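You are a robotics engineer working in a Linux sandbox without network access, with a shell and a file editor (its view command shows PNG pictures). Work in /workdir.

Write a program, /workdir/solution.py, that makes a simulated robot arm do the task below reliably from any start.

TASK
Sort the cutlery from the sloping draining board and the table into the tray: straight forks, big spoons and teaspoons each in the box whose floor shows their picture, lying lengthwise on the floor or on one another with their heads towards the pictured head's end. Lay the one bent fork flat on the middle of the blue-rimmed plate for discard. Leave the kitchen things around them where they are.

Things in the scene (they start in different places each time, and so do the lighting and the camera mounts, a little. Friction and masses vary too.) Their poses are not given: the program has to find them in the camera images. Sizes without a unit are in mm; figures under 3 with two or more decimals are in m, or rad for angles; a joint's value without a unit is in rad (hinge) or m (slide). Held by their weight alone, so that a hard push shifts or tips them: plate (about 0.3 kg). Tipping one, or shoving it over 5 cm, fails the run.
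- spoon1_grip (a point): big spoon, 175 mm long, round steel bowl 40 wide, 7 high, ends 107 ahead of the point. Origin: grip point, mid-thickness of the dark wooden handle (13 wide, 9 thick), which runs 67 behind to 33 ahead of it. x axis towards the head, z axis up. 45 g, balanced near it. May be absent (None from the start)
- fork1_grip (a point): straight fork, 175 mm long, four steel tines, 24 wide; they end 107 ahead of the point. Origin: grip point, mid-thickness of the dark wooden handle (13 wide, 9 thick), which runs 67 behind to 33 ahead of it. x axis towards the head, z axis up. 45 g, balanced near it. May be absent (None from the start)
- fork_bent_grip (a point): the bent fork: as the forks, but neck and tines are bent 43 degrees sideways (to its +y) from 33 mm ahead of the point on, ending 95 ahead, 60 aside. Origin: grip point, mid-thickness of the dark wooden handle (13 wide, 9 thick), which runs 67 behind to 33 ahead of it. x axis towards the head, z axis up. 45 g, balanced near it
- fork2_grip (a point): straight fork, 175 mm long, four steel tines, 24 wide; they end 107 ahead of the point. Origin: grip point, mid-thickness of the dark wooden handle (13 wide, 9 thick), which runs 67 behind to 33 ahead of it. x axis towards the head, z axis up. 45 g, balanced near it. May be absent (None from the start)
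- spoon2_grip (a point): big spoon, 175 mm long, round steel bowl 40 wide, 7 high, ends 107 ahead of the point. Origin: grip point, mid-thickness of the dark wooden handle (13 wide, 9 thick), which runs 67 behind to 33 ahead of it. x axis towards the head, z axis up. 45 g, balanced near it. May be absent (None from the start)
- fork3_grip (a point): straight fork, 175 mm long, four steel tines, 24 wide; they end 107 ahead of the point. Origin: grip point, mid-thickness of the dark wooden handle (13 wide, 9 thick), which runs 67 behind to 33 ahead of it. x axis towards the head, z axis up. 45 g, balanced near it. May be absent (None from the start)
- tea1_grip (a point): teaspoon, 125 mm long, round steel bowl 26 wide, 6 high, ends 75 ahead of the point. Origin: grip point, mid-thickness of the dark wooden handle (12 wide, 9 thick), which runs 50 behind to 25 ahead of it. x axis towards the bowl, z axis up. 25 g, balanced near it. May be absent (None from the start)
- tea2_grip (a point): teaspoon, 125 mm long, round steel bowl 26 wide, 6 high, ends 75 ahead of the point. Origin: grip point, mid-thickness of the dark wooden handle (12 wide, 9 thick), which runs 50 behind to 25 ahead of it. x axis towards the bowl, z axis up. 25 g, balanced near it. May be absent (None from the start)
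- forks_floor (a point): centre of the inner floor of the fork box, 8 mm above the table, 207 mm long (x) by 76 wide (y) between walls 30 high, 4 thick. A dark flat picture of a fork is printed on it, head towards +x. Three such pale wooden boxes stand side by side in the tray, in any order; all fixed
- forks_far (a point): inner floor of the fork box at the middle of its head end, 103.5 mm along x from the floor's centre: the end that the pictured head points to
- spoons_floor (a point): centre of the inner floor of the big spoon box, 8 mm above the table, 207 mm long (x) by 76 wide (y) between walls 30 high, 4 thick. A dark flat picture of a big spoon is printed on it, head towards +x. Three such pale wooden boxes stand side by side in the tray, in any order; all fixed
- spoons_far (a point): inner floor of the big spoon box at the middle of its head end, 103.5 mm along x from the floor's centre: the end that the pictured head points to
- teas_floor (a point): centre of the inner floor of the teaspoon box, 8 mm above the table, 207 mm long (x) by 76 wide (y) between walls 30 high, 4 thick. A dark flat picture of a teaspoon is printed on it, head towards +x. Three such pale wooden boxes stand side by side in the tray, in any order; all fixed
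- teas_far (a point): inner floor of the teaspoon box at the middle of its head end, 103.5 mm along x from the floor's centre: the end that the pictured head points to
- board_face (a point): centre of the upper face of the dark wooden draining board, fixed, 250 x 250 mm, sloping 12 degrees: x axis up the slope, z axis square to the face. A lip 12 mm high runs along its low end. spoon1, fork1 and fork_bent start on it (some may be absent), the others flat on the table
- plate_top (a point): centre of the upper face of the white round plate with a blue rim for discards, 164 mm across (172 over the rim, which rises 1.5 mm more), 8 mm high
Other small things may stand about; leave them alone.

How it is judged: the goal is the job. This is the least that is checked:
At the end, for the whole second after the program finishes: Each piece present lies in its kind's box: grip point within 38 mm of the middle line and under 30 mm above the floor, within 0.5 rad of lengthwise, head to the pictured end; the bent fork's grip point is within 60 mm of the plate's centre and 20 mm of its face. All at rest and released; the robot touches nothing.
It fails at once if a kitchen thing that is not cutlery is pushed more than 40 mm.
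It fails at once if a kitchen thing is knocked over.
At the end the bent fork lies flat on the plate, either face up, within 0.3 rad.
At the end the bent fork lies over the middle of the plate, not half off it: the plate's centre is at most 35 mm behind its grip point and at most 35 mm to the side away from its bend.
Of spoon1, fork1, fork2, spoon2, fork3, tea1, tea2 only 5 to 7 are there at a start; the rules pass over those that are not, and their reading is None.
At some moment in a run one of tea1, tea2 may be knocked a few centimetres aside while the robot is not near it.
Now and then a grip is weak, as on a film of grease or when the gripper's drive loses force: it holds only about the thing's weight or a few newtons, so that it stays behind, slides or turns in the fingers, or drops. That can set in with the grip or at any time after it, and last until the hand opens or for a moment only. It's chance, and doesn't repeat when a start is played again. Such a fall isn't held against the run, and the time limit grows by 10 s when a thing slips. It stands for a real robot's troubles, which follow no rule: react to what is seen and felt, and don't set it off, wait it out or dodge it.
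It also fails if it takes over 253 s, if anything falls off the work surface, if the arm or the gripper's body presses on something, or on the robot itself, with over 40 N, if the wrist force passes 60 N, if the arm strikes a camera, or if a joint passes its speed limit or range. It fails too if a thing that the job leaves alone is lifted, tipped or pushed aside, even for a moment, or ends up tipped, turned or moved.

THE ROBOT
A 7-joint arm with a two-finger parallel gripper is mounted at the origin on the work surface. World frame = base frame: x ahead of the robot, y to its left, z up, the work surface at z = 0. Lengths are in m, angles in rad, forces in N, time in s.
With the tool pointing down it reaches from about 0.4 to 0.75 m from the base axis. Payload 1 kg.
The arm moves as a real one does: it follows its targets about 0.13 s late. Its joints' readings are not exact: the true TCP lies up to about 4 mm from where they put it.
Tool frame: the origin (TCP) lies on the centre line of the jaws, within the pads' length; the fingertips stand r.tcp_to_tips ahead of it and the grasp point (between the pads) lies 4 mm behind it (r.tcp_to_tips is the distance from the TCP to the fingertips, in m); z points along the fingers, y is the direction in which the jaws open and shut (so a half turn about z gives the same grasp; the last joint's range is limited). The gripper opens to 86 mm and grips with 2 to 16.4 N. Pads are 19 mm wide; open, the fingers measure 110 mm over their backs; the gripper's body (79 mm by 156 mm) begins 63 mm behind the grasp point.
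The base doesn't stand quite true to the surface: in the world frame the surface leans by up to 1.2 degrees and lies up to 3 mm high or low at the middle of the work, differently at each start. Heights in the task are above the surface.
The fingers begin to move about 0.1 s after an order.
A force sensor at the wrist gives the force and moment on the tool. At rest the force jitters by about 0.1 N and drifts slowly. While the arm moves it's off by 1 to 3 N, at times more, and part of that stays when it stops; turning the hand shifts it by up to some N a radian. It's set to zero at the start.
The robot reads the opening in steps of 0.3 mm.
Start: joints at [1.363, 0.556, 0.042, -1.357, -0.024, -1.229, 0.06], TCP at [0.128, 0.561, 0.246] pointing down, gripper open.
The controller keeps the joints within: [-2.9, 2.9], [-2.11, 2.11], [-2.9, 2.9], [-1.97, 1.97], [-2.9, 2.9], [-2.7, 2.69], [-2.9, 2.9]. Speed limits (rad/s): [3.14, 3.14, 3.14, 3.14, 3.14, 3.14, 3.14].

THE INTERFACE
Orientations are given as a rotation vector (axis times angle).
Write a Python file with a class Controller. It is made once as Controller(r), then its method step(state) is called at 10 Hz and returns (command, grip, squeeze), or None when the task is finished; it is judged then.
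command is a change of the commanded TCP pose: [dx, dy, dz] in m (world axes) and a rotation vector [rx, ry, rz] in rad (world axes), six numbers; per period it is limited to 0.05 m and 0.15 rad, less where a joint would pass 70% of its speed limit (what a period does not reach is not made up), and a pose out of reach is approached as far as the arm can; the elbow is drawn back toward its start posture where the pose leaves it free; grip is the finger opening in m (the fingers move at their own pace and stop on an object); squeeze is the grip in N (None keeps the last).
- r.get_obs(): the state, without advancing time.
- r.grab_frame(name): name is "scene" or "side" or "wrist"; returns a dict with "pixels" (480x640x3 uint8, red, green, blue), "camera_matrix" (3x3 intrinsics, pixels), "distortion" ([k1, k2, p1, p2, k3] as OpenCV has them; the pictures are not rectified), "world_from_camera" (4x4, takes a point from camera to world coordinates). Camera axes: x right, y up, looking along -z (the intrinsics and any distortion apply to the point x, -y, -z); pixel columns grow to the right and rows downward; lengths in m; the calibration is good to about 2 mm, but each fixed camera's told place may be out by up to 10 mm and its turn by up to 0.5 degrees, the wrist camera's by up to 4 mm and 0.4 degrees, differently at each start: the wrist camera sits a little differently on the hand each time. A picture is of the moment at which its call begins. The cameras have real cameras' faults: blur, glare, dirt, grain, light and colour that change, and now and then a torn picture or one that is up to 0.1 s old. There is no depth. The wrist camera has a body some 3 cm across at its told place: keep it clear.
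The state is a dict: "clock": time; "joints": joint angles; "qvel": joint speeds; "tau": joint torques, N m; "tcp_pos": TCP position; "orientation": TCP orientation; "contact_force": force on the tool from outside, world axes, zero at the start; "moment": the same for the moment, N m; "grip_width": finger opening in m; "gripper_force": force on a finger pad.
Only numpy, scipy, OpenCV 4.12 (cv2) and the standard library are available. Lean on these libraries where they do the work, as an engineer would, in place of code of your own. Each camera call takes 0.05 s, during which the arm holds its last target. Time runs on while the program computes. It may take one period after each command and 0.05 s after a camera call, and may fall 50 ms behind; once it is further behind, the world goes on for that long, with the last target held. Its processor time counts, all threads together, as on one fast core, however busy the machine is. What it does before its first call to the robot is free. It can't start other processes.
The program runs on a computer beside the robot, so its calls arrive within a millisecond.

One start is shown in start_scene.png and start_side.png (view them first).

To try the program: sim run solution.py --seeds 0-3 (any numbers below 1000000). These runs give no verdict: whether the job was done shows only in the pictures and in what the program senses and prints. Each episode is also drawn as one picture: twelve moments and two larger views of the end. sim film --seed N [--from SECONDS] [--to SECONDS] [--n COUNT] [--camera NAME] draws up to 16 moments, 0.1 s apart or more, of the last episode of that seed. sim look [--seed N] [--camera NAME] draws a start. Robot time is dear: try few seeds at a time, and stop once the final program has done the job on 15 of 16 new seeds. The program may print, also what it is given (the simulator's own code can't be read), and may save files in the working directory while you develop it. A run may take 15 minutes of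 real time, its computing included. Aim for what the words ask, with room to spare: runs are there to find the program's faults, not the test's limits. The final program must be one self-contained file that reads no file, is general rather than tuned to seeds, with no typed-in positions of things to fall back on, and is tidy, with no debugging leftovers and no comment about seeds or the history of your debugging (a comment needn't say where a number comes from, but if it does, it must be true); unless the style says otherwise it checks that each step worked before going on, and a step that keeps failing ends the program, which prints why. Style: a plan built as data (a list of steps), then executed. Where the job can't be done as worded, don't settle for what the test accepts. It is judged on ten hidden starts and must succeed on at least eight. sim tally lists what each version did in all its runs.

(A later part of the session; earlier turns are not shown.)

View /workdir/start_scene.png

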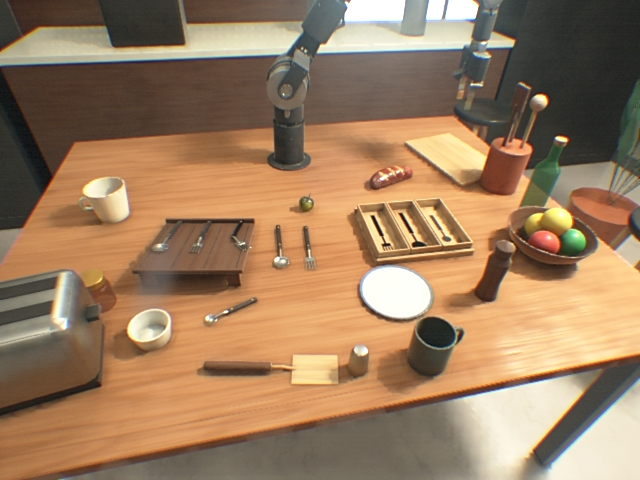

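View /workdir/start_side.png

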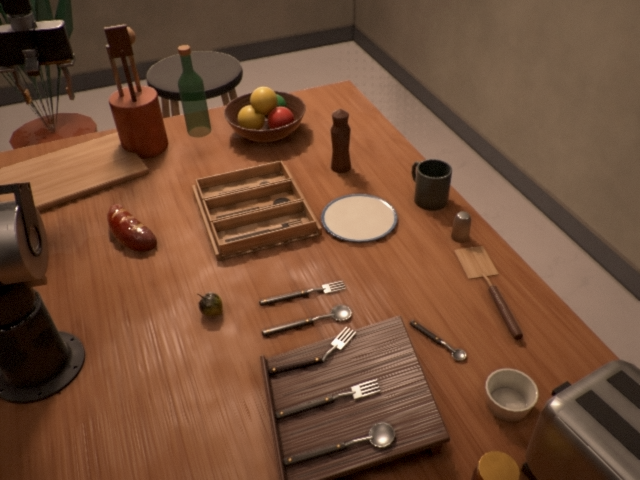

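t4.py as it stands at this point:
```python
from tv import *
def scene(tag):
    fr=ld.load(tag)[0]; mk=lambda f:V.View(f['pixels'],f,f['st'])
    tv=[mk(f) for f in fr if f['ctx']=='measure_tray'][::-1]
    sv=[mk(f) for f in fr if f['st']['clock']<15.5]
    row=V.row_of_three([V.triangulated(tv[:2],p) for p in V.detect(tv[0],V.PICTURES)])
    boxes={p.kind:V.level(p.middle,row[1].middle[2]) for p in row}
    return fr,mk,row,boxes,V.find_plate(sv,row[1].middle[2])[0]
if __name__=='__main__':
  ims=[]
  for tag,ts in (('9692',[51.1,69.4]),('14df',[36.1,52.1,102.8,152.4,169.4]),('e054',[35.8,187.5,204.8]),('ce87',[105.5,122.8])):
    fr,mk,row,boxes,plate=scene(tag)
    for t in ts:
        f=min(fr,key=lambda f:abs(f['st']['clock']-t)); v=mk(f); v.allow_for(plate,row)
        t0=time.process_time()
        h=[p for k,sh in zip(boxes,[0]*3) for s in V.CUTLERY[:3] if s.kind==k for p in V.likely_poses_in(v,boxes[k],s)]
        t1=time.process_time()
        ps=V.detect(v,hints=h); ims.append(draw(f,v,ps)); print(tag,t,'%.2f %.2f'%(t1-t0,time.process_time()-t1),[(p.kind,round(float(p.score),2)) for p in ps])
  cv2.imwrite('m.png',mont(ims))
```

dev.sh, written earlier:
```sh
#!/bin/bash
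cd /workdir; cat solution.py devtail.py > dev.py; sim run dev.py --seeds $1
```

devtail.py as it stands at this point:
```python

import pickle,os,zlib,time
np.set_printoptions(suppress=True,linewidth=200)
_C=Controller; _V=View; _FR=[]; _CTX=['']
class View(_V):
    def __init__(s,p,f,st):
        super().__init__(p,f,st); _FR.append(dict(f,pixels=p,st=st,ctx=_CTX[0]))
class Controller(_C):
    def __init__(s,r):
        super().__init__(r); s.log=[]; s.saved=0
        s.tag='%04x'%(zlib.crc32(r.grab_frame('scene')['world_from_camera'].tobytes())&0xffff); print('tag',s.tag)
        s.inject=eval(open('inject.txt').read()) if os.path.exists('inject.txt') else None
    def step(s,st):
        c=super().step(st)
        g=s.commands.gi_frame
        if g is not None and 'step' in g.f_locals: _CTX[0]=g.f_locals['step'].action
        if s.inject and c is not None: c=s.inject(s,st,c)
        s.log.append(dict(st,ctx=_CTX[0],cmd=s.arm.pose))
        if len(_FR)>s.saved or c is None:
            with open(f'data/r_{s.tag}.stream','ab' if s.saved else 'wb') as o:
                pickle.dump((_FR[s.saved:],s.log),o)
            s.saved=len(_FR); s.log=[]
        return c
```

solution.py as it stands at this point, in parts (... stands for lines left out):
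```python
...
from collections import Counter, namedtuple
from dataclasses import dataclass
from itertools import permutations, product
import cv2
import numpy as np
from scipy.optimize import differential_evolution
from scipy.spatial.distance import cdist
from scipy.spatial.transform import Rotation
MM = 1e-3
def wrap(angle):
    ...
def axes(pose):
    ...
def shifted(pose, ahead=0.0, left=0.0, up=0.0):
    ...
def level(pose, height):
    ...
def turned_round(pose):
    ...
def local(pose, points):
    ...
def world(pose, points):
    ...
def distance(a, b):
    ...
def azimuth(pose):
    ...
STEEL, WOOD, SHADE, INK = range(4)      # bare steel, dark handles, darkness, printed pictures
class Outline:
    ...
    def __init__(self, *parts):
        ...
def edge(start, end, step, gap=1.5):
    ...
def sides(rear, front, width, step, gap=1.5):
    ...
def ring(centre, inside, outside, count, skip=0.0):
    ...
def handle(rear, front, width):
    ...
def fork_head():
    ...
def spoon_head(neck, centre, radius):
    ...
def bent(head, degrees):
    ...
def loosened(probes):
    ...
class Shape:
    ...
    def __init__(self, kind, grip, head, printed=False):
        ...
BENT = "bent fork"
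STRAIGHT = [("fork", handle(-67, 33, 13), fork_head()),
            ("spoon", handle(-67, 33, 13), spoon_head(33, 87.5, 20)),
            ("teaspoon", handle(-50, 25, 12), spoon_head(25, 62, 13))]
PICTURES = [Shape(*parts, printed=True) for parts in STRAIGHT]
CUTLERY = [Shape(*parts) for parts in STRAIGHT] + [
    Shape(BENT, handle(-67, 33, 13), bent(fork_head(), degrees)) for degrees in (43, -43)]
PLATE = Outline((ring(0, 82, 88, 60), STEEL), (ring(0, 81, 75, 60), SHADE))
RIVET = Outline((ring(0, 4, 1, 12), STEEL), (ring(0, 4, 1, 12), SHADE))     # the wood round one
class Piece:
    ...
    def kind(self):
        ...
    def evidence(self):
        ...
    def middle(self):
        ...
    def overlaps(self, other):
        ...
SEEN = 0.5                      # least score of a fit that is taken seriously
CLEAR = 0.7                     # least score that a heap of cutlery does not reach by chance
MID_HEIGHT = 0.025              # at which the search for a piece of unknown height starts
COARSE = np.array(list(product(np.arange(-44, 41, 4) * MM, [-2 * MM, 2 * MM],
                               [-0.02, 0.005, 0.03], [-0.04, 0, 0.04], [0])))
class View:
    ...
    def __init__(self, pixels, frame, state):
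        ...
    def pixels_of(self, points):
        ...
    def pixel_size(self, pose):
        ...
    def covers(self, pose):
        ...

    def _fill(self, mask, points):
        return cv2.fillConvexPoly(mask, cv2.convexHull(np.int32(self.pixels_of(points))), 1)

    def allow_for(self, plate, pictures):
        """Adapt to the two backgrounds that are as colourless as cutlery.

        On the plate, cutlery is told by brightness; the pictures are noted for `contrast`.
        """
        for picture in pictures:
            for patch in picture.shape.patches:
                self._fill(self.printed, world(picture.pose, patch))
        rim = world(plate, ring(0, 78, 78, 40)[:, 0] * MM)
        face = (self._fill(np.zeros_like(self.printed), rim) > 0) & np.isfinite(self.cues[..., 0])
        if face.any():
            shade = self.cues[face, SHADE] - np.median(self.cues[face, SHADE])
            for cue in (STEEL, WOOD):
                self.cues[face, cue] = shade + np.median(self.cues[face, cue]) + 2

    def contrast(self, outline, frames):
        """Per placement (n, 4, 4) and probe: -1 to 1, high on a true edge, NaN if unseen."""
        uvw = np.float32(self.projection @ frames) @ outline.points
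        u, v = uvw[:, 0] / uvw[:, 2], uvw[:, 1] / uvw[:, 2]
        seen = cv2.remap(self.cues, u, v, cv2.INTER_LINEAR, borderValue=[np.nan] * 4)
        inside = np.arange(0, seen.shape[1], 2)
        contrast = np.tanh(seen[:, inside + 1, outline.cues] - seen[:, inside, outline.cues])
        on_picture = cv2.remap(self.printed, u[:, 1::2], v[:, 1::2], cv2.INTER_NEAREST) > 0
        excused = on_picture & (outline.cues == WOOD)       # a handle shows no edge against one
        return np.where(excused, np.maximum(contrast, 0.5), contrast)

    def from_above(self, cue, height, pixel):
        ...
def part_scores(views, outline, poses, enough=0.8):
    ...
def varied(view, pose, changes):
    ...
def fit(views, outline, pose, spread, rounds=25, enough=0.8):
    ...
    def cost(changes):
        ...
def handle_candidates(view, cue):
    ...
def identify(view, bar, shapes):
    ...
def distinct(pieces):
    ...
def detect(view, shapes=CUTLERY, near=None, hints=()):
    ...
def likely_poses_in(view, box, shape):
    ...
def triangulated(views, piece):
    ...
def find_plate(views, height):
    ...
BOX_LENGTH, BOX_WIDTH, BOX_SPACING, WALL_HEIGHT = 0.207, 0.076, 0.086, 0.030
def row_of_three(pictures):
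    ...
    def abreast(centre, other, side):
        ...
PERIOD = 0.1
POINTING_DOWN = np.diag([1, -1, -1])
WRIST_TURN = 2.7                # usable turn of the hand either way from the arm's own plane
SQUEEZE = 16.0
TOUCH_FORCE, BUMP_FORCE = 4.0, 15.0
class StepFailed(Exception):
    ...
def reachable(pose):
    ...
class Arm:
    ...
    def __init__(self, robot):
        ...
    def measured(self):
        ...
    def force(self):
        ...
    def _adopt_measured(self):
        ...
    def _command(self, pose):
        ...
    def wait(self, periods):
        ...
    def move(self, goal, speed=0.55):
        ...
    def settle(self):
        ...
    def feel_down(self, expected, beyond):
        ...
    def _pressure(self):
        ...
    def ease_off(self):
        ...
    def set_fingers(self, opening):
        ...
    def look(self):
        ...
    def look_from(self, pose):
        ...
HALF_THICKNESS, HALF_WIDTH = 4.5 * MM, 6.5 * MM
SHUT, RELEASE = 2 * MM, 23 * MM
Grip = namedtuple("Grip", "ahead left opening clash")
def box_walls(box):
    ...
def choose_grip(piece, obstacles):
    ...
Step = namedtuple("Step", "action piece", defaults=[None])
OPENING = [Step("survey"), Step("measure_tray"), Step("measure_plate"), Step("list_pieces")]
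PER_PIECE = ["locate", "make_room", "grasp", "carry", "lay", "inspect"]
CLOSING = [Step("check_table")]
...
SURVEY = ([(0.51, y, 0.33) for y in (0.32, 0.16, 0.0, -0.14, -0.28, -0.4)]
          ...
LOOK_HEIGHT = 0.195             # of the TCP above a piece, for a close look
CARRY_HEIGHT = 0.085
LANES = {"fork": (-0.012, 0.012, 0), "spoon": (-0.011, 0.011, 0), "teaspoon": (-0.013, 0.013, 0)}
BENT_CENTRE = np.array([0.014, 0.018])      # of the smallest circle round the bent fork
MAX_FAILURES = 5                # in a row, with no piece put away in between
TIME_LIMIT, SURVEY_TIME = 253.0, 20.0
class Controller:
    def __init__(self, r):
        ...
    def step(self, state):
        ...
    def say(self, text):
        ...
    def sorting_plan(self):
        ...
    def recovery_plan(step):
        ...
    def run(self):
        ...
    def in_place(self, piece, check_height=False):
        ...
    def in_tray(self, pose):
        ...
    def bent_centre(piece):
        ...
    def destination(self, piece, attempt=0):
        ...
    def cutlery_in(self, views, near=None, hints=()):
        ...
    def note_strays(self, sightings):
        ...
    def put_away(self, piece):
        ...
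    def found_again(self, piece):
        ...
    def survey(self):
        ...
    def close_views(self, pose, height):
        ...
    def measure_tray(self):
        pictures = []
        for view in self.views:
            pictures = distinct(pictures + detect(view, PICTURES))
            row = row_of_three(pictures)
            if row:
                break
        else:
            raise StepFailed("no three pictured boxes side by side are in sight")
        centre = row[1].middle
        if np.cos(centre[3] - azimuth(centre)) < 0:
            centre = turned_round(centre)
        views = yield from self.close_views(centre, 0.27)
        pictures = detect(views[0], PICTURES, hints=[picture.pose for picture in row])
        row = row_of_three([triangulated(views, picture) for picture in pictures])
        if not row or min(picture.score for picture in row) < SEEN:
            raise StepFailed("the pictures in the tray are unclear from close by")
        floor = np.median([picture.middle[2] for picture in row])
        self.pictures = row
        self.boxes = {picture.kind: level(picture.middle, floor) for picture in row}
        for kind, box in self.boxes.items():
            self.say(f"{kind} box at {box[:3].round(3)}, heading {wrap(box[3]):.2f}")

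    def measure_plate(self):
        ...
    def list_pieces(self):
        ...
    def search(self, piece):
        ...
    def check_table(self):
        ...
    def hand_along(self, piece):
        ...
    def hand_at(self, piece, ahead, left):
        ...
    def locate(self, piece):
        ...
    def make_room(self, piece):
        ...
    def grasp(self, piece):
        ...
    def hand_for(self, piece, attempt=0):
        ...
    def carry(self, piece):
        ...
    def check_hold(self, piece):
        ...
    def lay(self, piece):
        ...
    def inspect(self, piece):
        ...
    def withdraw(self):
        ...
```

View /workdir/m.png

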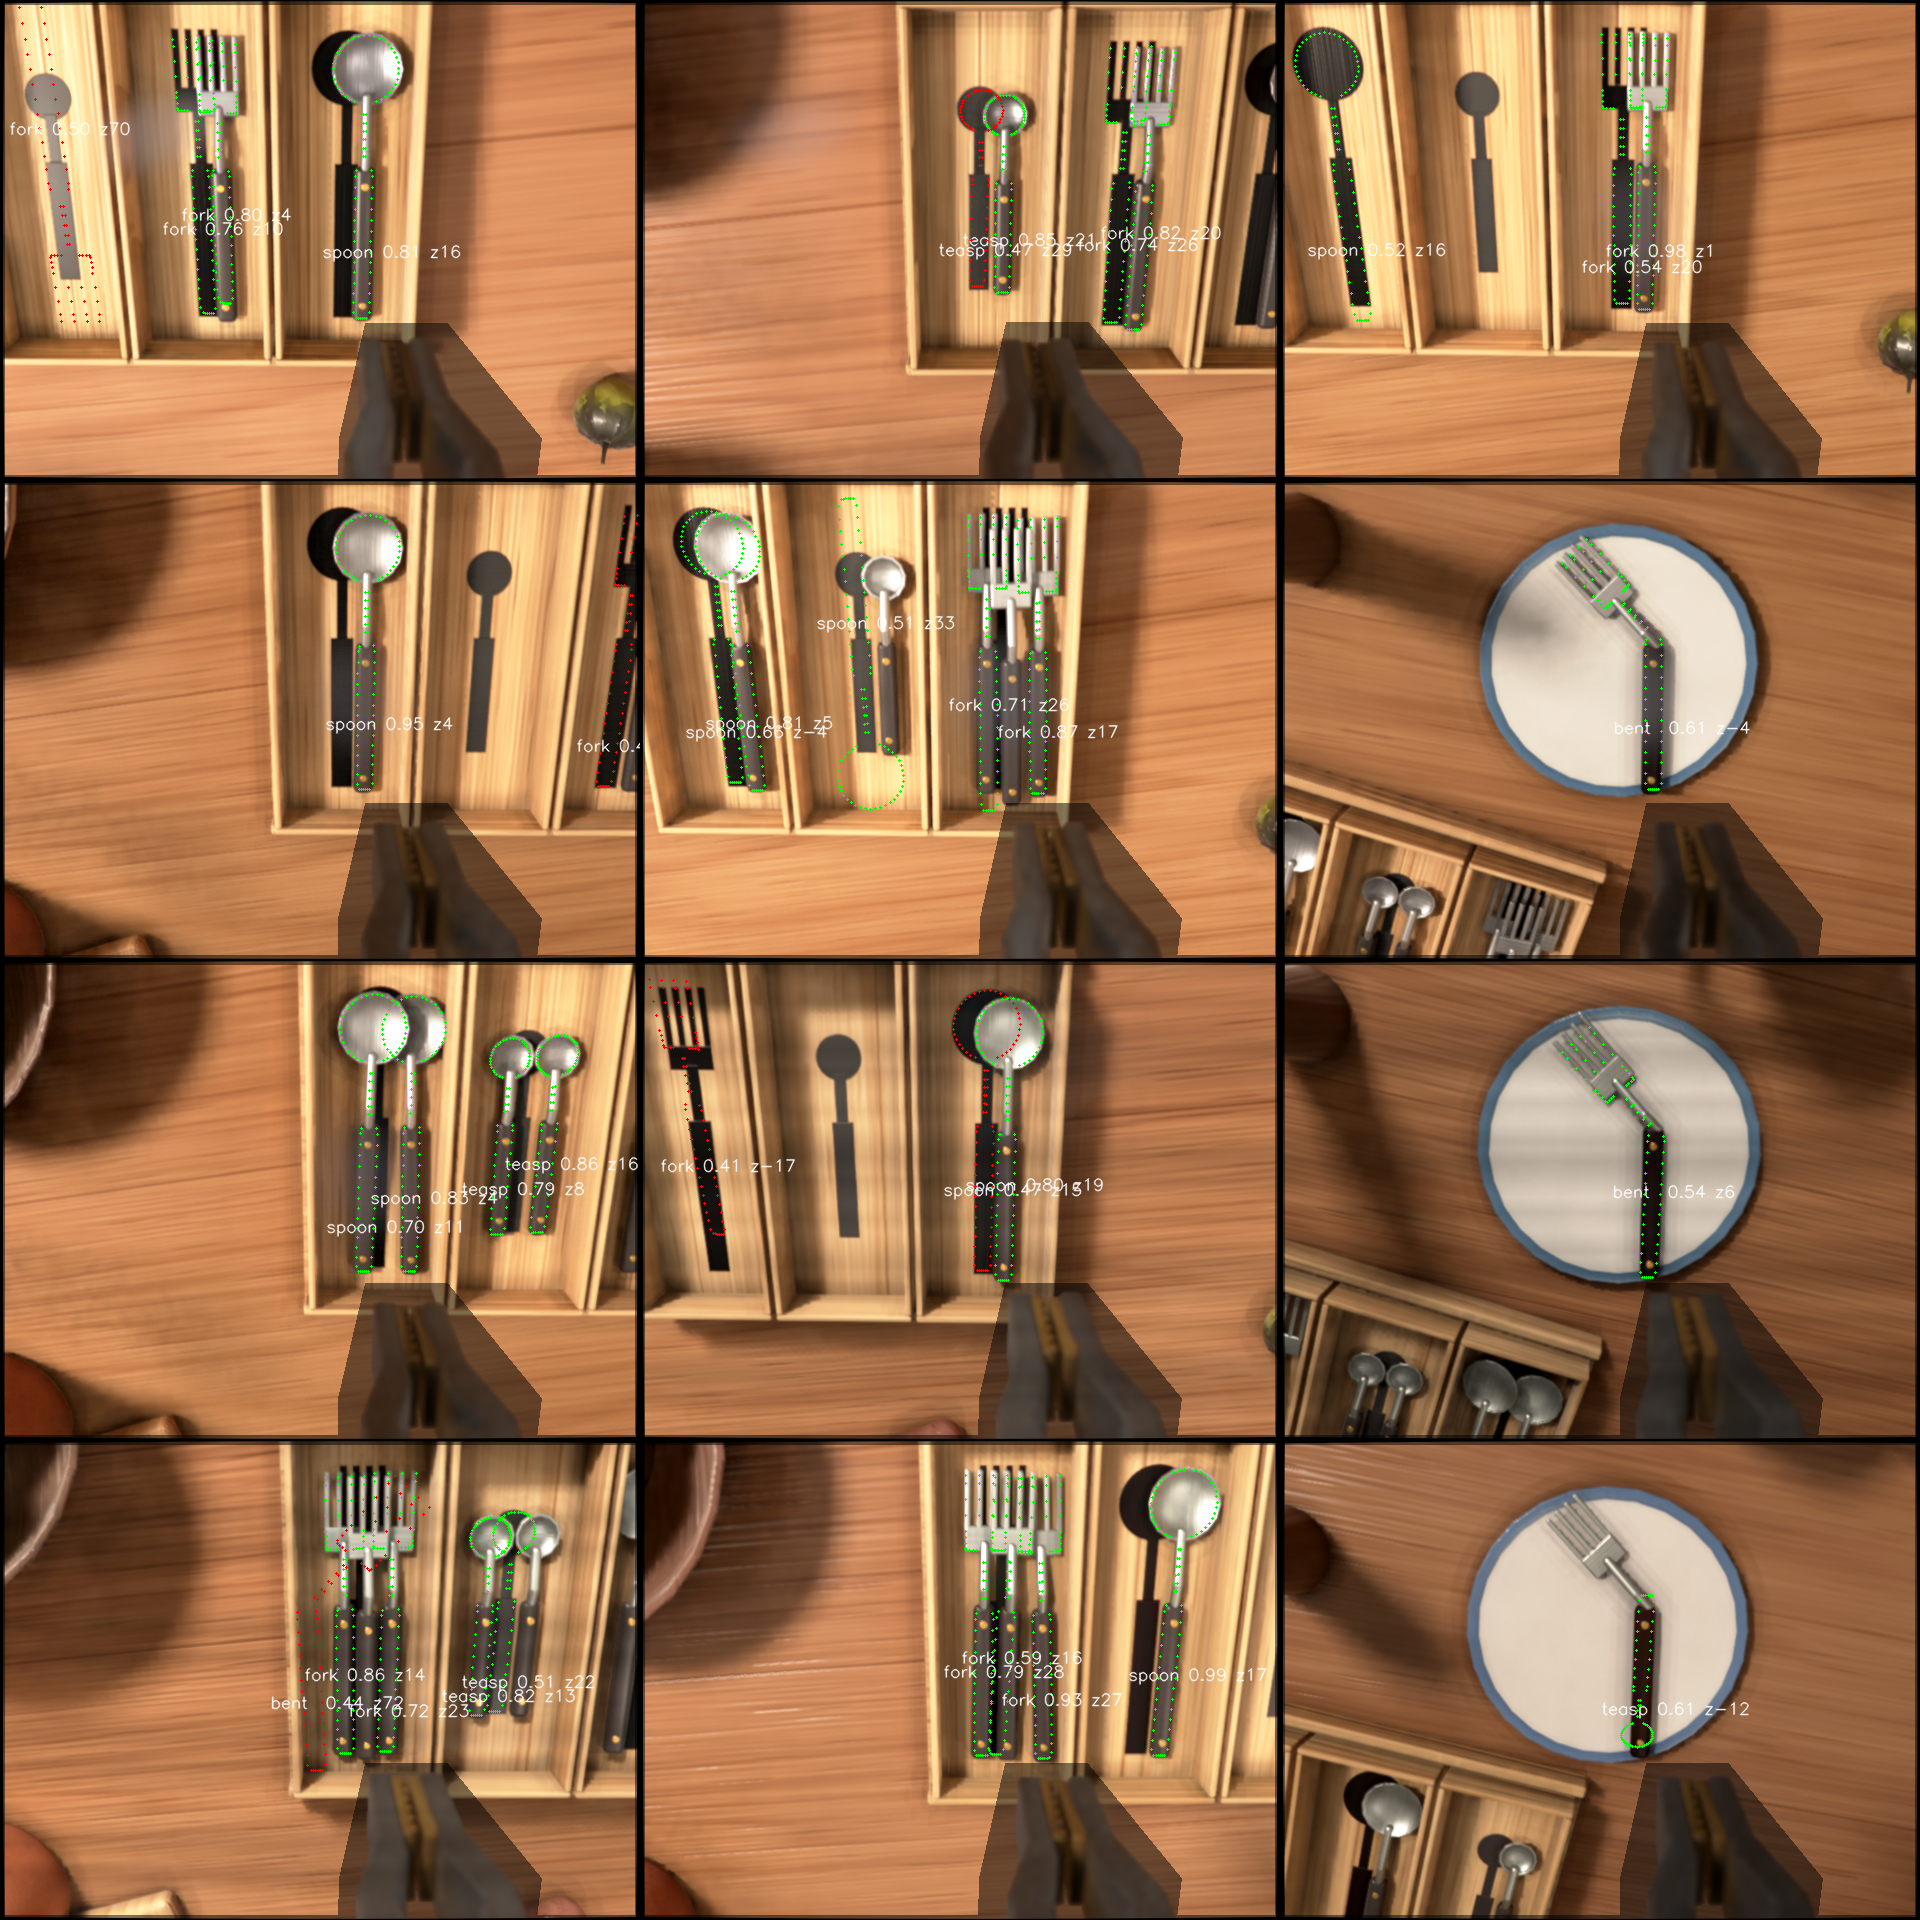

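```bash
cd /workdir; cat > t5.py <<'E'
from t4 import *
S=[]
for tag in ('3d9f','14df','e054','ce87'):
    fr,mk,row,boxes,plate=scene(tag)
    for f in fr:
        if f['st']['clock']>120 and f['ctx'] in('inspect','check_table') and np.hypot(*(f['st']['tcp_pos'][:2]-plate[:2]))<.06 and (tag!='14df' or f['st']['clock']>150):
            S.append((tag,f,plate,mk))
def go(a,b,c):
    out=[]
    for tag,f,plate,mk in S:
        v=mk(f); rim=V.world(plate,V.ring(0,78,78,40)[:,0]*1e-3); face=(v._fill(np.zeros_like(v.printed),rim)>0)&np.isfinite(v.cues[...,0])
        d=v.cues[face]-np.median(v.cues[face],0); m=np.median(v.cues[face],0)
        v.cues[face,0]=m[0]+2+a*d[:,0]+np.clip(b*d[:,2],-c,0); v.cues[face,1]=m[1]+2+d[:,2]
        sh=V.CUTLERY[3]; g=V.shifted(np.r_[plate[:3],V.azimuth(plate),0],-.014,-.018,.004)
        ps=[p for p in V.detect(v,hints=[g],near=g) if V.distance(p.pose,plate)<.07]
        out.append(' '.join('%s%.2f'%(p.kind[0],p.score) for p in ps))
    print(a,b,c,out)
for p in [(0,1,9),(1,1,1.5),(2,0,0),(2,1,1),(3,1,1.5),(2,2,1.5),(3,3,2),(4,2,2)]: go(*p)
E
OMP_NUM_THREADS=1 python3 t5.py
```

```text
0 1 9 ['b0.74', 'b0.75', 'b0.75', 'b0.61', 'b0.56', 'b0.54', 'b0.53', 't0.61 b0.43', 't0.50']
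1 1 1.5 ['b0.57', 'b0.54', 'b0.53', 'b0.46', 'b0.41', 'b0.48', 'b0.49', 'b0.41', '']
2 0 0 ['b0.80', 'b0.78', 'b0.78', 'b0.48', '', 'b0.42', 'b0.43', 'b0.41', '']
2 1 1 ['b0.74', 'b0.79', 'b0.78', 'b0.51', 'b0.48', 'b0.41', 'b0.46', 'b0.45', 'b0.42']
3 1 1.5 ['b0.88', 'b0.87', 'b0.87', 'b0.70', 'b0.66', 'b0.64', 'b0.67', 'b0.64', 'b0.62']
2 2 1.5 ['b0.80', 'b0.78', 'b0.72', 'b0.44', 'b0.48', 'b0.41', 'b0.43', 'b0.44', 'b0.43']
3 3 2 ['b0.87', 'b0.86', 'b0.86', 'b0.53', 'b0.60', 'b0.53', 'b0.59', 'b0.58', 'b0.52']
4 2 2 ['b0.91', 'b0.91', 'b0.91', 'b0.65', 'b0.72', 'b0.68', 'b0.71', 'b0.72', 'b0.68']
```

```bash
cd /workdir; python3 - <<'E'
s=open('solution.py').read()
i=s.index('            shade = self.cues[face'); j=s.index('    def contrast')
s=s[:i]+'''            cues = self.cues[face]
            plain = np.median(cues, 0)
            grey, shade = (cues - plain)[:, [STEEL, SHADE]].T
            self.cues[face, STEEL] = plain[STEEL] + 2 + 4 * grey + np.clip(shade, -1.5, 0)
            self.cues[face, WOOD] = plain[WOOD] + 2 + shade

'''+s[j:]
s=s.replace("On the plate, cutlery is told by brightness; the pictures are noted for `contrast`.","On the plate the cues are sharpened; the pictures are noted for `contrast`.")
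open('solution.py','w').write(s)
s=open('devtail.py').read()
s=s.replace("s.inject=eval(open('inject.txt').read()) if os.path.exists('inject.txt') else None","s.inject=Inj(int(s.tag,16)) if os.path.exists('inject.txt') else None")
s=s.replace("class Controller","""class Inj:
    def __init__(s,seed): s.rng=np.random.default_rng(seed+int(open('inject.txt').read())); s.prev=''; s.y=None; s.n=0; s.left=4; s.skip=False
    def __call__(s,c,st,out):
        if _CTX[0]=='carry' and s.prev!='carry':
            p=c.commands.gi_frame.f_locals['step'].piece; yd=c.destination(p)[1]; s.y=None
            if not s.skip and s.left and st['tcp_pos'][1]<.1: s.y=s.rng.uniform(0.04,yd-.03); s.skip=True; s.left-=1
            else: s.skip=False
        s.prev=_CTX[0]
        if _CTX[0]=='carry' and s.y is not None and st['tcp_pos'][1]>s.y-.04: s.n=2; s.y=None; print('   INJECT',st['clock'],st['tcp_pos'].round(3))
        if s.n: s.n-=1; return (out[0],.024,out[2])
        return out
class Controller""")
open('devtail.py','w').write(s)
E
echo 0 > inject.txt; time ./dev.sh 20-23 > o.txt; grep -v -e ' box at' -e held -e '  grip' -e '  touch' o.txt
```

```text
seed 20: stopped at 32.19 s: the program stopped with an error, or used up its computing time (32.19 s, 3.59 s of it while the program computed)
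  peaks (forces smoothed over 0.04 s; joint_speed as a share of its limit): {'wrist_N': 11.16, 'joint_speed': 0.35}
  printed:
    Traceback (most recent call last):
      File "/workdir/dev.py", line 1044, in step
        c=super().step(st)
      File "/workdir/dev.py", line 643, in step
        command = next(self.commands, None)
      File "/workdir/dev.py", line 672, in run
        if (yield from getattr(self, step.action)(*arguments)):
            ^^^^^^^^^^^^^^^^^^^^^^^^^^^^^^^^^^^^^^^^^^^^^^^^^
      File "/workdir/dev.py", line 829, in search
        and not any(found.overlaps(other) for other in self.done + self.pictures)):
                                                       ~~~~~~~~~~^~~~~~~~~~~~~~~
    TypeError: can only concatenate list (not "tuple") to list
    tag 17ad
      17.9 s  plate at [0.694 0.145 0.006]
      18.7 s  fork seen at [0.47  0.045], fit 0.99
      18.7 s  bent fork seen at [ 0.439 -0.312], fit 0.91
      18.7 s  spoon seen at [ 0.464 -0.23 ], fit 0.89
      18.7 s  fork seen at [ 0.422 -0.386], fit 0.87
      18.7 s  teaspoon seen at [ 0.679 -0.05 ], fit 0.99
      18.7 s  teaspoon seen at [ 0.681 -0.22 ], fit 0.98
      23.4 s  fork located at [ 0.472  0.046  0.004 -0.     0.046], fit 0.99
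      23.4 s    [0.    0.    0.036 0.   ]
       INJECT 27.7917 [0.47  0.046 0.006]
      28.3 s  carry fork failed: it slipped out of the fingers
      32.0 s  fork seen at [0.472 0.047], fit 0.99
seed 21: stopped at 60.03 s: the program stopped with an error, or used up its computing time (60.03 s, 6.33 s of it while the program computed)
  peaks (forces smoothed over 0.04 s; joint_speed as a share of its limit): {'wrist_N': 13.39, 'joint_speed': 0.34}
  printed:
    Traceback (most recent call last):
      File "/workdir/dev.py", line 1044, in step
        c=super().step(st)
      File "/workdir/dev.py", line 643, in step
        command = next(self.commands, None)
      File "/workdir/dev.py", line 672, in run
        if (yield from getattr(self, step.action)(*arguments)):
            ^^^^^^^^^^^^^^^^^^^^^^^^^^^^^^^^^^^^^^^^^^^^^^^^^
      File "/workdir/dev.py", line 829, in search
        and not any(found.overlaps(other) for other in self.done + self.pictures)):
                                                       ~~~~~~~~~~^~~~~~~~~~~~~~~
    TypeError: can only concatenate list (not "tuple") to list
    tag c682
      17.9 s  plate at [0.697 0.128 0.01 ]
      18.8 s  fork seen at [0.486 0.041], fit 0.99
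      18.8 s  fork seen at [ 0.477 -0.106], fit 0.99
      18.8 s  fork seen at [ 0.435 -0.375], fit 0.96
      18.8 s  bent fork seen at [ 0.438 -0.211], fit 0.93
      18.8 s  spoon seen at [ 0.491 -0.028], fit 0.92
      18.8 s  teaspoon seen at [ 0.674 -0.208], fit 0.95
      18.8 s  teaspoon seen at [ 0.69  -0.055], fit 0.94
      23.6 s  fork located at [0.486 0.042 0.007 6.202 0.018], fit 0.99
      23.6 s    [ 0.     0.     0.036 -0.   ]
       INJECT 28.9333 [0.483 0.058 0.084]
      29.4 s  carry fork failed: it slipped out of the fingers
      32.8 s  fork seen at [0.48  0.099], fit 0.98
      35.9 s  fork located at [0.479 0.098 0.006 6.167 0.021], fit 0.98
      35.9 s    [0.    0.    0.036 0.   ]
      48.1 s    sees [('fork', 0.98, True), ('fork', 0.62, True)]
      48.1 s  fork put away
      50.5 s  spoon located at [ 0.492 -0.026  0.011 -0.022  0.026], fit 0.79
      50.5 s    [ 0.     0.     0.036 -0.   ]
       INJECT 56.125 [0.5   0.027 0.086]
      56.6 s  carry spoon failed: it slipped out of the fingers
      59.9 s  spoon seen at [0.504 0.092], fit 0.74
seed 22: stopped at 62.10 s: the program stopped with an error, or used up its computing time (62.1 s, 7.0 s of it while the program computed)
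  peaks (forces smoothed over 0.04 s; joint_speed as a share of its limit): {'wrist_N': 14.5, 'joint_speed': 0.36}
  printed:
    Traceback (most recent call last):
      File "/workdir/dev.py", line 1044, in step
        c=super().step(st)
      File "/workdir/dev.py", line 643, in step
        command = next(self.commands, None)
      File "/workdir/dev.py", line 672, in run
        if (yield from getattr(self, step.action)(*arguments)):
            ^^^^^^^^^^^^^^^^^^^^^^^^^^^^^^^^^^^^^^^^^^^^^^^^^
      File "/workdir/dev.py", line 829, in search
        and not any(found.overlaps(other) for other in self.done + self.pictures)):
                                                       ~~~~~~~~~~^~~~~~~~~~~~~~~
    TypeError: can only concatenate list (not "tuple") to list
    tag e72c
      17.8 s  plate at [0.691 0.137 0.004]
      18.8 s  fork seen at [ 0.479 -0.026], fit 0.99
      18.8 s  fork seen at [0.469 0.041], fit 0.99
      18.8 s  spoon seen at [ 0.473 -0.101], fit 0.97
      18.8 s  bent fork seen at [ 0.412 -0.207], fit 0.88
      18.8 s  spoon seen at [ 0.392 -0.366], fit 0.82
      18.8 s  fork seen at [ 0.403 -0.287], fit 0.81
      23.9 s  fork located at [0.469 0.042 0.002 0.147 0.04 ], fit 0.99
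      23.9 s    [ 0.     0.     0.036 -0.   ]
       INJECT 29.875 [0.471 0.096 0.087]
      30.4 s  carry fork failed: it slipped out of the fingers
      33.9 s  fork seen at [0.469 0.156], fit 0.81
      37.4 s  fork located at [0.467 0.155 0.008 0.111 0.04 ], fit 0.79
      37.4 s    [ 0.005  0.     0.036 -0.   ]
      49.7 s    sees [('fork', 0.95, True), ('bent fork', 0.4, False)]
      49.7 s  fork put away
      52.4 s  fork located at [ 0.478 -0.026  0.002  0.074  0.032], fit 0.99
      52.4 s    [ 0.     0.     0.036 -0.   ]
       INJECT 58.0 [0.48  0.143 0.088]
      58.5 s  carry fork failed: it slipped out of the fingers
      62.0 s  fork seen at [0.469 0.206], fit 0.99
seed 23: stopped at 33.53 s: the program stopped with an error, or used up its computing time (33.53 s, 4.03 s of it while the program computed)
  peaks (forces smoothed over 0.04 s; joint_speed as a share of its limit): {'wrist_N': 15.08, 'joint_speed': 0.35}
  printed:
    Traceback (most recent call last):
      File "/workdir/dev.py", line 1044, in step
        c=super().step(st)
      File "/workdir/dev.py", line 643, in step
        command = next(self.commands, None)
      File "/workdir/dev.py", line 672, in run
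        if (yield from getattr(self, step.action)(*arguments)):
            ^^^^^^^^^^^^^^^^^^^^^^^^^^^^^^^^^^^^^^^^^^^^^^^^^
      File "/workdir/dev.py", line 829, in search
        and not any(found.overlaps(other) for other in self.done + self.pictures)):
                                                       ~~~~~~~~~~^~~~~~~~~~~~~~~
    TypeError: can only concatenate list (not "tuple") to list
    tag 3cdd
      17.9 s  plate at [0.694 0.138 0.009]
      18.8 s  fork seen at [0.48  0.043], fit 0.99
      18.8 s  fork seen at [ 0.489 -0.03 ], fit 0.99
      18.8 s  spoon seen at [ 0.48  -0.104], fit 0.96
      18.8 s  fork seen at [ 0.455 -0.3  ], fit 0.96
      18.8 s  bent fork seen at [ 0.444 -0.381], fit 0.96
      18.8 s  spoon seen at [ 0.467 -0.22 ], fit 0.94
      18.8 s  teaspoon seen at [ 0.665 -0.222], fit 0.96
      23.8 s  fork located at [ 0.481  0.044  0.01  -0.004  0.045], fit 0.99
      23.8 s    [ 0.     0.     0.036 -0.   ]
       INJECT 29.4333 [0.476 0.076 0.086]
      29.9 s  carry fork failed: it slipped out of the fingers
      33.4 s  fork seen at [0.466 0.115], fit 0.96
seed 20 drawn, picture: /workdir/pics/film_17_20.png
seed 21 drawn, picture: /workdir/pics/film_17_21.png
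seed 22 drawn, picture: /workdir/pics/film_17_22.png
seed 23 drawn, picture: /workdir/pics/film_17_23.png
4 run

real	1m26.404s
user	0m0.030s
sys	0m0.004s
```

```bash
cd /workdir; sed -i 's/self.pictures = row$/self.pictures = list(row)/' solution.py; wc -l solution.py; grep -c '^def \|^    def ' solution.py;  time ./dev.sh 20-23 > o.txt; grep -v -e ' box at' -e held -e '  grip' -e ' sees ' -e '18.. s ' o.txt
```

```text
1019 solution.py
93
seed 20: ran (137.77 s, 13.97 s of it while the program computed)
  peaks (forces smoothed over 0.04 s; joint_speed as a share of its limit): {'wrist_N': 27.43, 'joint_speed': 0.35}
  printed:
    tag 17ad
      17.9 s  plate at [0.694 0.145 0.006]
      23.3 s  fork located at [ 0.472  0.046  0.004 -0.     0.045], fit 0.99
      23.3 s    [0.    0.    0.036 0.   ]
      26.9 s    touch -0.0014606991966207082
       INJECT 27.7417 [0.47  0.046 0.006]
      28.2 s  carry fork failed: it slipped out of the fingers
      32.0 s  fork seen at [0.472 0.047], fit 0.99
      35.2 s  fork located at [ 0.471  0.047  0.004 -0.011  0.045], fit 0.99
      35.2 s    [0.    0.    0.036 0.   ]
      38.9 s    touch -0.0014177025745121415
      45.3 s    touch -0.00302561835224811
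      48.1 s  fork put away
      53.2 s  teaspoon located at [ 0.681 -0.05   0.006  4.991  0.036], fit 0.96
      53.2 s    [ 0.     0.     0.036 -0.   ]
      56.2 s    touch -0.0012403426895520673
       INJECT 59.0333 [0.597 0.057 0.085]
      59.5 s  carry teaspoon failed: it slipped out of the fingers
      63.8 s  teaspoon seen at [0.553 0.1  ], fit 0.95
      67.0 s  teaspoon located at [0.555 0.1   0.005 5.876 0.059], fit 0.96
      67.0 s    [0.    0.    0.036 0.   ]
      70.6 s    touch -0.00237979520139257
      76.7 s    touch 0.0005533031498670734
      79.5 s  teaspoon put away
      83.2 s  spoon located at [ 0.468 -0.232  0.048  5.98   0.225], fit 0.91
      83.2 s    [ 0.     0.     0.036 -0.   ]
      86.6 s    touch -0.004831338979893155
       INJECT 89.575 [0.5   0.117 0.101]
      90.1 s  carry spoon failed: it slipped out of the fingers
      93.3 s  spoon seen at [0.469 0.194], fit 0.97
      96.4 s  spoon located at [0.469 0.193 0.013 0.034 0.047], fit 0.86
      96.4 s    [ 0.015  -0.002   0.021   0.0054]
     100.3 s    drag touch -0.006070770189904866
     101.3 s  make_room spoon failed: the hand bumped into something
     105.2 s  spoon seen at [0.47  0.194], fit 0.97
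     108.3 s  spoon located at [0.469 0.193 0.011 0.025 0.038], fit 0.98
     108.3 s    [ 0.015  -0.002   0.021   0.0061]
     112.3 s    drag touch -0.003481675938190667
     113.2 s  make_room spoon failed: the hand bumped into something
     116.9 s  spoon seen at [0.471 0.194], fit 0.98
     120.1 s  spoon located at [0.47  0.194 0.01  0.022 0.044], fit 0.98
     120.1 s    [ 0.015  -0.002   0.021   0.0064]
     124.0 s    drag touch -0.0030773614347778954
     124.9 s  make_room spoon failed: the hand bumped into something
     128.6 s  spoon seen at [0.472 0.194], fit 0.98
     131.8 s  spoon located at [0.471 0.194 0.011 0.022 0.047], fit 0.98
     131.8 s    [ 0.015  -0.002   0.021   0.0064]
     135.7 s    drag touch -0.0034435853318690564
     136.5 s  make_room spoon failed: the hand bumped into something
     136.5 s  giving up after 5 failures in a row
seed 21: ran (190.33 s, 16.58 s of it while the program computed)
  peaks (forces smoothed over 0.04 s; joint_speed as a share of its limit): {'wrist_N': 13.52, 'joint_speed': 0.49}
  printed:
    tag c682
      17.9 s  plate at [0.697 0.128 0.01 ]
      23.6 s  fork located at [0.486 0.042 0.007 6.203 0.02 ], fit 0.99
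      23.6 s    [ 0.     0.     0.036 -0.   ]
      26.9 s    touch -0.0014751420253032684
       INJECT 29.0 [0.483 0.057 0.084]
      29.5 s  carry fork failed: it slipped out of the fingers
      32.9 s  fork seen at [0.48  0.101], fit 0.98
      36.1 s  fork located at [0.479 0.1   0.006 6.146 0.02 ], fit 0.99
      36.1 s    [0.    0.    0.036 0.   ]
      39.9 s    touch -0.0006633830523768243
      45.5 s    touch -6.408388064408492e-05
      48.3 s  fork put away
      50.8 s  spoon located at [ 0.492 -0.026  0.01  -0.022  0.019], fit 0.78
      50.8 s    [ 0.     0.     0.036 -0.   ]
      54.0 s    touch -0.00397842178256386
       INJECT 56.4083 [0.5   0.027 0.087]
      56.9 s  carry spoon failed: it slipped out of the fingers
      60.2 s  spoon seen at [0.505 0.091], fit 0.77
      63.3 s  spoon located at [0.503 0.089 0.007 6.207 0.02 ], fit 0.80
      63.3 s    [0.    0.    0.036 0.   ]
      67.2 s    touch -0.0023319078956960783
      73.2 s    touch 0.00034180850392426937
      76.0 s  spoon put away
      78.9 s  fork located at [ 0.477 -0.105  0.008  6.147  0.021], fit 0.99
      78.9 s    [0.    0.    0.036 0.   ]
      81.9 s    touch -0.0010116868356320533
       INJECT 84.7083 [0.485 0.104 0.088]
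      85.2 s  carry fork failed: it slipped out of the fingers
      94.6 s  teaspoon located at [ 0.688 -0.056  0.002  4.944  0.034], fit 0.82
      94.6 s    [ 0.     0.     0.036 -0.   ]
      97.6 s    touch 0.00010787725464616953
     105.4 s    touch -0.0035972739730852858
     108.2 s  teaspoon put away
     111.7 s  bent fork located at [ 0.444 -0.213  0.045  6.156  0.189], fit 0.96
     111.7 s    [0.    0.    0.036 0.   ]
     114.8 s    touch -0.00010045791272790453
       INJECT 117.675 [0.656 0.034 0.1  ]
     122.1 s  bent fork seen at [0.684 0.089], fit 0.96
     125.0 s  bent fork located at [ 0.685  0.09   0.01   0.334 -0.003], fit 0.97
     125.0 s    [0.    0.    0.036 0.   ]
     128.2 s    touch -0.0011699712244045263
     133.7 s    touch -0.004556387287224922
     136.5 s  bent fork put away
     143.0 s  teaspoon located at [ 0.714 -0.223  0.003  1.297  0.018], fit 0.84
     143.0 s    [0.    0.    0.036 0.   ]
     146.0 s    touch -0.000539760362003581
     154.5 s    touch -0.003370530848922953
     157.2 s  teaspoon put away
     161.1 s  fork located at [ 0.436 -0.373  0.049  0.025  0.197], fit 0.93
     161.1 s    [0.    0.    0.036 0.   ]
     164.4 s    touch -0.0024779647295074254
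     171.3 s    touch 0.0015567317007924677
     174.3 s  fork put away
     186.5 s  finished; put away: {'fork': 2, 'spoon': 1, 'teaspoon': 2, 'bent fork': 1}
seed 22: stopped at 182.33 s: the program stopped with an error, or used up its computing time (182.33 s, 20.08 s of it while the program computed)
  peaks (forces smoothed over 0.04 s; joint_speed as a share of its limit): {'wrist_N': 22.49, 'joint_speed': 0.36}
  printed:
    Traceback (most recent call last):
      File "/workdir/dev.py", line 1051, in step
        pickle.dump((_FR[s.saved:],s.log),o)
        ~~~~~~~~~~~^^^^^^^^^^^^^^^^^^^^^^^^^
    OSError: [Errno 27] File too large
    tag e72c
      17.9 s  plate at [0.691 0.137 0.003]
      23.9 s  fork located at [0.469 0.042 0.002 0.147 0.038], fit 0.99
      23.9 s    [ 0.     0.     0.036 -0.   ]
      27.5 s    touch 0.0007306454065112666
       INJECT 29.8333 [0.471 0.096 0.087]
      30.3 s  carry fork failed: it slipped out of the fingers
      33.9 s  fork seen at [0.471 0.16 ], fit 0.82
      37.3 s  fork located at [0.468 0.158 0.009 0.085 0.045], fit 0.82
      37.3 s    [ 0.     0.     0.036 -0.   ]
      41.2 s    touch 0.0010646546780195046
      46.8 s    touch 0.00023447405903539997
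      49.6 s  fork put away
      52.4 s  fork located at [ 0.478 -0.026  0.002  0.075  0.035], fit 0.99
      52.4 s    [ 0.     0.     0.036 -0.   ]
      55.2 s    touch 0.0009713285190796933
       INJECT 57.95 [0.48  0.143 0.088]
      58.5 s  carry fork failed: it slipped out of the fingers
      61.9 s  fork seen at [0.468 0.205], fit 0.99
      65.0 s  fork located at [0.468 0.205 0.038 0.03  0.045], fit 0.99
      65.0 s    [ 0.      0.002   0.021  -0.0163]
      68.5 s    drag touch 0.0014418378394231949
      70.7 s  dragged the fork clear
      72.8 s  fork lies in its place
      75.8 s  spoon located at [ 0.472 -0.1    0.005  0.048  0.038], fit 0.96
      75.8 s    [0.    0.    0.036 0.   ]
      78.9 s    touch -0.0018392471393681266
      85.3 s    touch 0.0024747181016753026
      88.0 s  spoon put away
      91.8 s  bent fork located at [ 0.414 -0.207  0.033  5.968  0.168], fit 0.91
      91.8 s    [0.    0.    0.036 0.   ]
      95.1 s    touch -0.0007723646212588435
       INJECT 98.1167 [0.646 0.038 0.086]
      98.6 s  carry bent fork failed: it slipped out of the fingers
     106.0 s  bent fork lies in its place
     109.2 s  fork located at [ 0.404 -0.286  0.033  6.195  0.175], fit 0.82
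     109.2 s    [ 0.     0.     0.036 -0.   ]
     112.7 s    touch -0.001438146523244373
     121.6 s  fork put away
     126.0 s  spoon located at [ 0.394 -0.364  0.035  6.159  0.175], fit 0.80
     126.0 s    [0.    0.    0.036 0.   ]
     129.3 s    touch -0.002830405849466437
       INJECT 132.8583 [0.523 0.19  0.091]
     133.4 s  carry spoon failed: it slipped out of the fingers
     136.9 s  spoon seen at [0.492 0.276], fit 0.51
     139.8 s  spoon located at [ 0.49   0.275  0.024 -0.023  0.227], fit 0.55
     139.8 s    [ 0.015  -0.002   0.021   0.0058]
     143.9 s    drag touch -0.0036630677682743824
     146.1 s  dragged the spoon clear
     148.2 s  no spoon there on a closer look
     160.1 s  bent fork seen at [0.676 0.1  ], fit 0.88
     164.6 s  bent fork lies in its place
     176.2 s  bent fork seen at [0.679 0.1  ], fit 0.89
     180.8 s  bent fork lies in its place
seed 23: stopped at 151.15 s: the force at the wrist passed 60 N (151.15 s, 14.37 s of it while the program computed)
  peaks (forces smoothed over 0.04 s; joint_speed as a share of its limit): {'wrist_N': 60.44, 'joint_speed': 0.38}
  printed:
    tag 3cdd
      17.9 s  plate at [0.694 0.138 0.009]
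      23.8 s  fork located at [ 0.481  0.044  0.01  -0.005  0.044], fit 0.99
      23.8 s    [ 0.     0.     0.036 -0.   ]
      27.1 s    touch -0.004695550800998321
       INJECT 29.45 [0.476 0.076 0.086]
      29.9 s  carry fork failed: it slipped out of the fingers
      33.4 s  fork seen at [0.466 0.116], fit 0.97
      36.8 s  fork located at [0.466 0.117 0.008 6.128 0.046], fit 0.97
      36.8 s    [ 0.015 -0.002  0.021  0.   ]
      40.9 s    touch -0.004761911417240815
      46.3 s    touch 0.0026996420280800525
      49.1 s  fork put away
      51.5 s  fork located at [ 0.489 -0.029  0.009  6.18   0.048], fit 0.98
      51.5 s    [ 0.     0.     0.036 -0.   ]
      54.6 s    touch -0.0032617693326343366
       INJECT 57.0417 [0.49  0.029 0.086]
      57.5 s  carry fork failed: it slipped out of the fingers
      60.9 s  fork seen at [0.485 0.091], fit 0.98
      64.4 s  fork located at [0.485 0.091 0.008 6.172 0.046], fit 0.99
      64.4 s    [0.    0.    0.036 0.   ]
      68.1 s    touch -0.003984310880346328
      73.7 s    touch 0.001964716287354123
      76.5 s  fork put away
      79.2 s  spoon located at [ 0.48  -0.103  0.012  0.072  0.036], fit 0.89
      79.2 s    [0.    0.    0.036 0.   ]
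      82.6 s    touch -0.005732372710553918
       INJECT 85.3917 [0.524 0.127 0.088]
      85.9 s  carry spoon failed: it slipped out of the fingers
      93.6 s  spoon located at [ 0.467 -0.219  0.049  6.126  0.221], fit 0.96
      93.6 s    [ 0.     0.     0.036 -0.   ]
      97.1 s    touch -0.006740439385498751
      98.3 s  carry spoon failed: it slipped out of the fingers
     101.9 s  spoon seen at [ 0.466 -0.218], fit 0.95
     104.5 s  spoon located at [ 0.465 -0.218  0.048  6.118  0.219], fit 0.96
     104.5 s    [ 0.     0.     0.036 -0.   ]
     108.1 s    touch -0.006105683278514149
       INJECT 111.275 [0.527 0.201 0.1  ]
     111.8 s  carry spoon failed: it slipped out of the fingers
     115.1 s  spoon seen at [0.503 0.275], fit 0.81
     115.1 s  spoon seen at [0.507 0.288], fit 0.53
     123.5 s    touch None
     129.0 s    touch 0.005216725536761323
     131.8 s  spoon put away
     139.2 s  no spoon there on a closer look
     149.8 s  teaspoon located at [ 0.626 -0.224  0.009  5.112  0.004], fit 0.73
     149.8 s    [ 0.     0.     0.036 -0.   ]
seed 20 drawn, picture: /workdir/pics/film_21_20.png
seed 21 drawn, picture: /workdir/pics/film_21_21.png
seed 22 drawn, picture: /workdir/pics/film_21_22.png
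seed 23 drawn, picture: /workdir/pics/film_21_23.png
4 run

real	4m10.956s
user	0m0.026s
sys	0m0.014s
```

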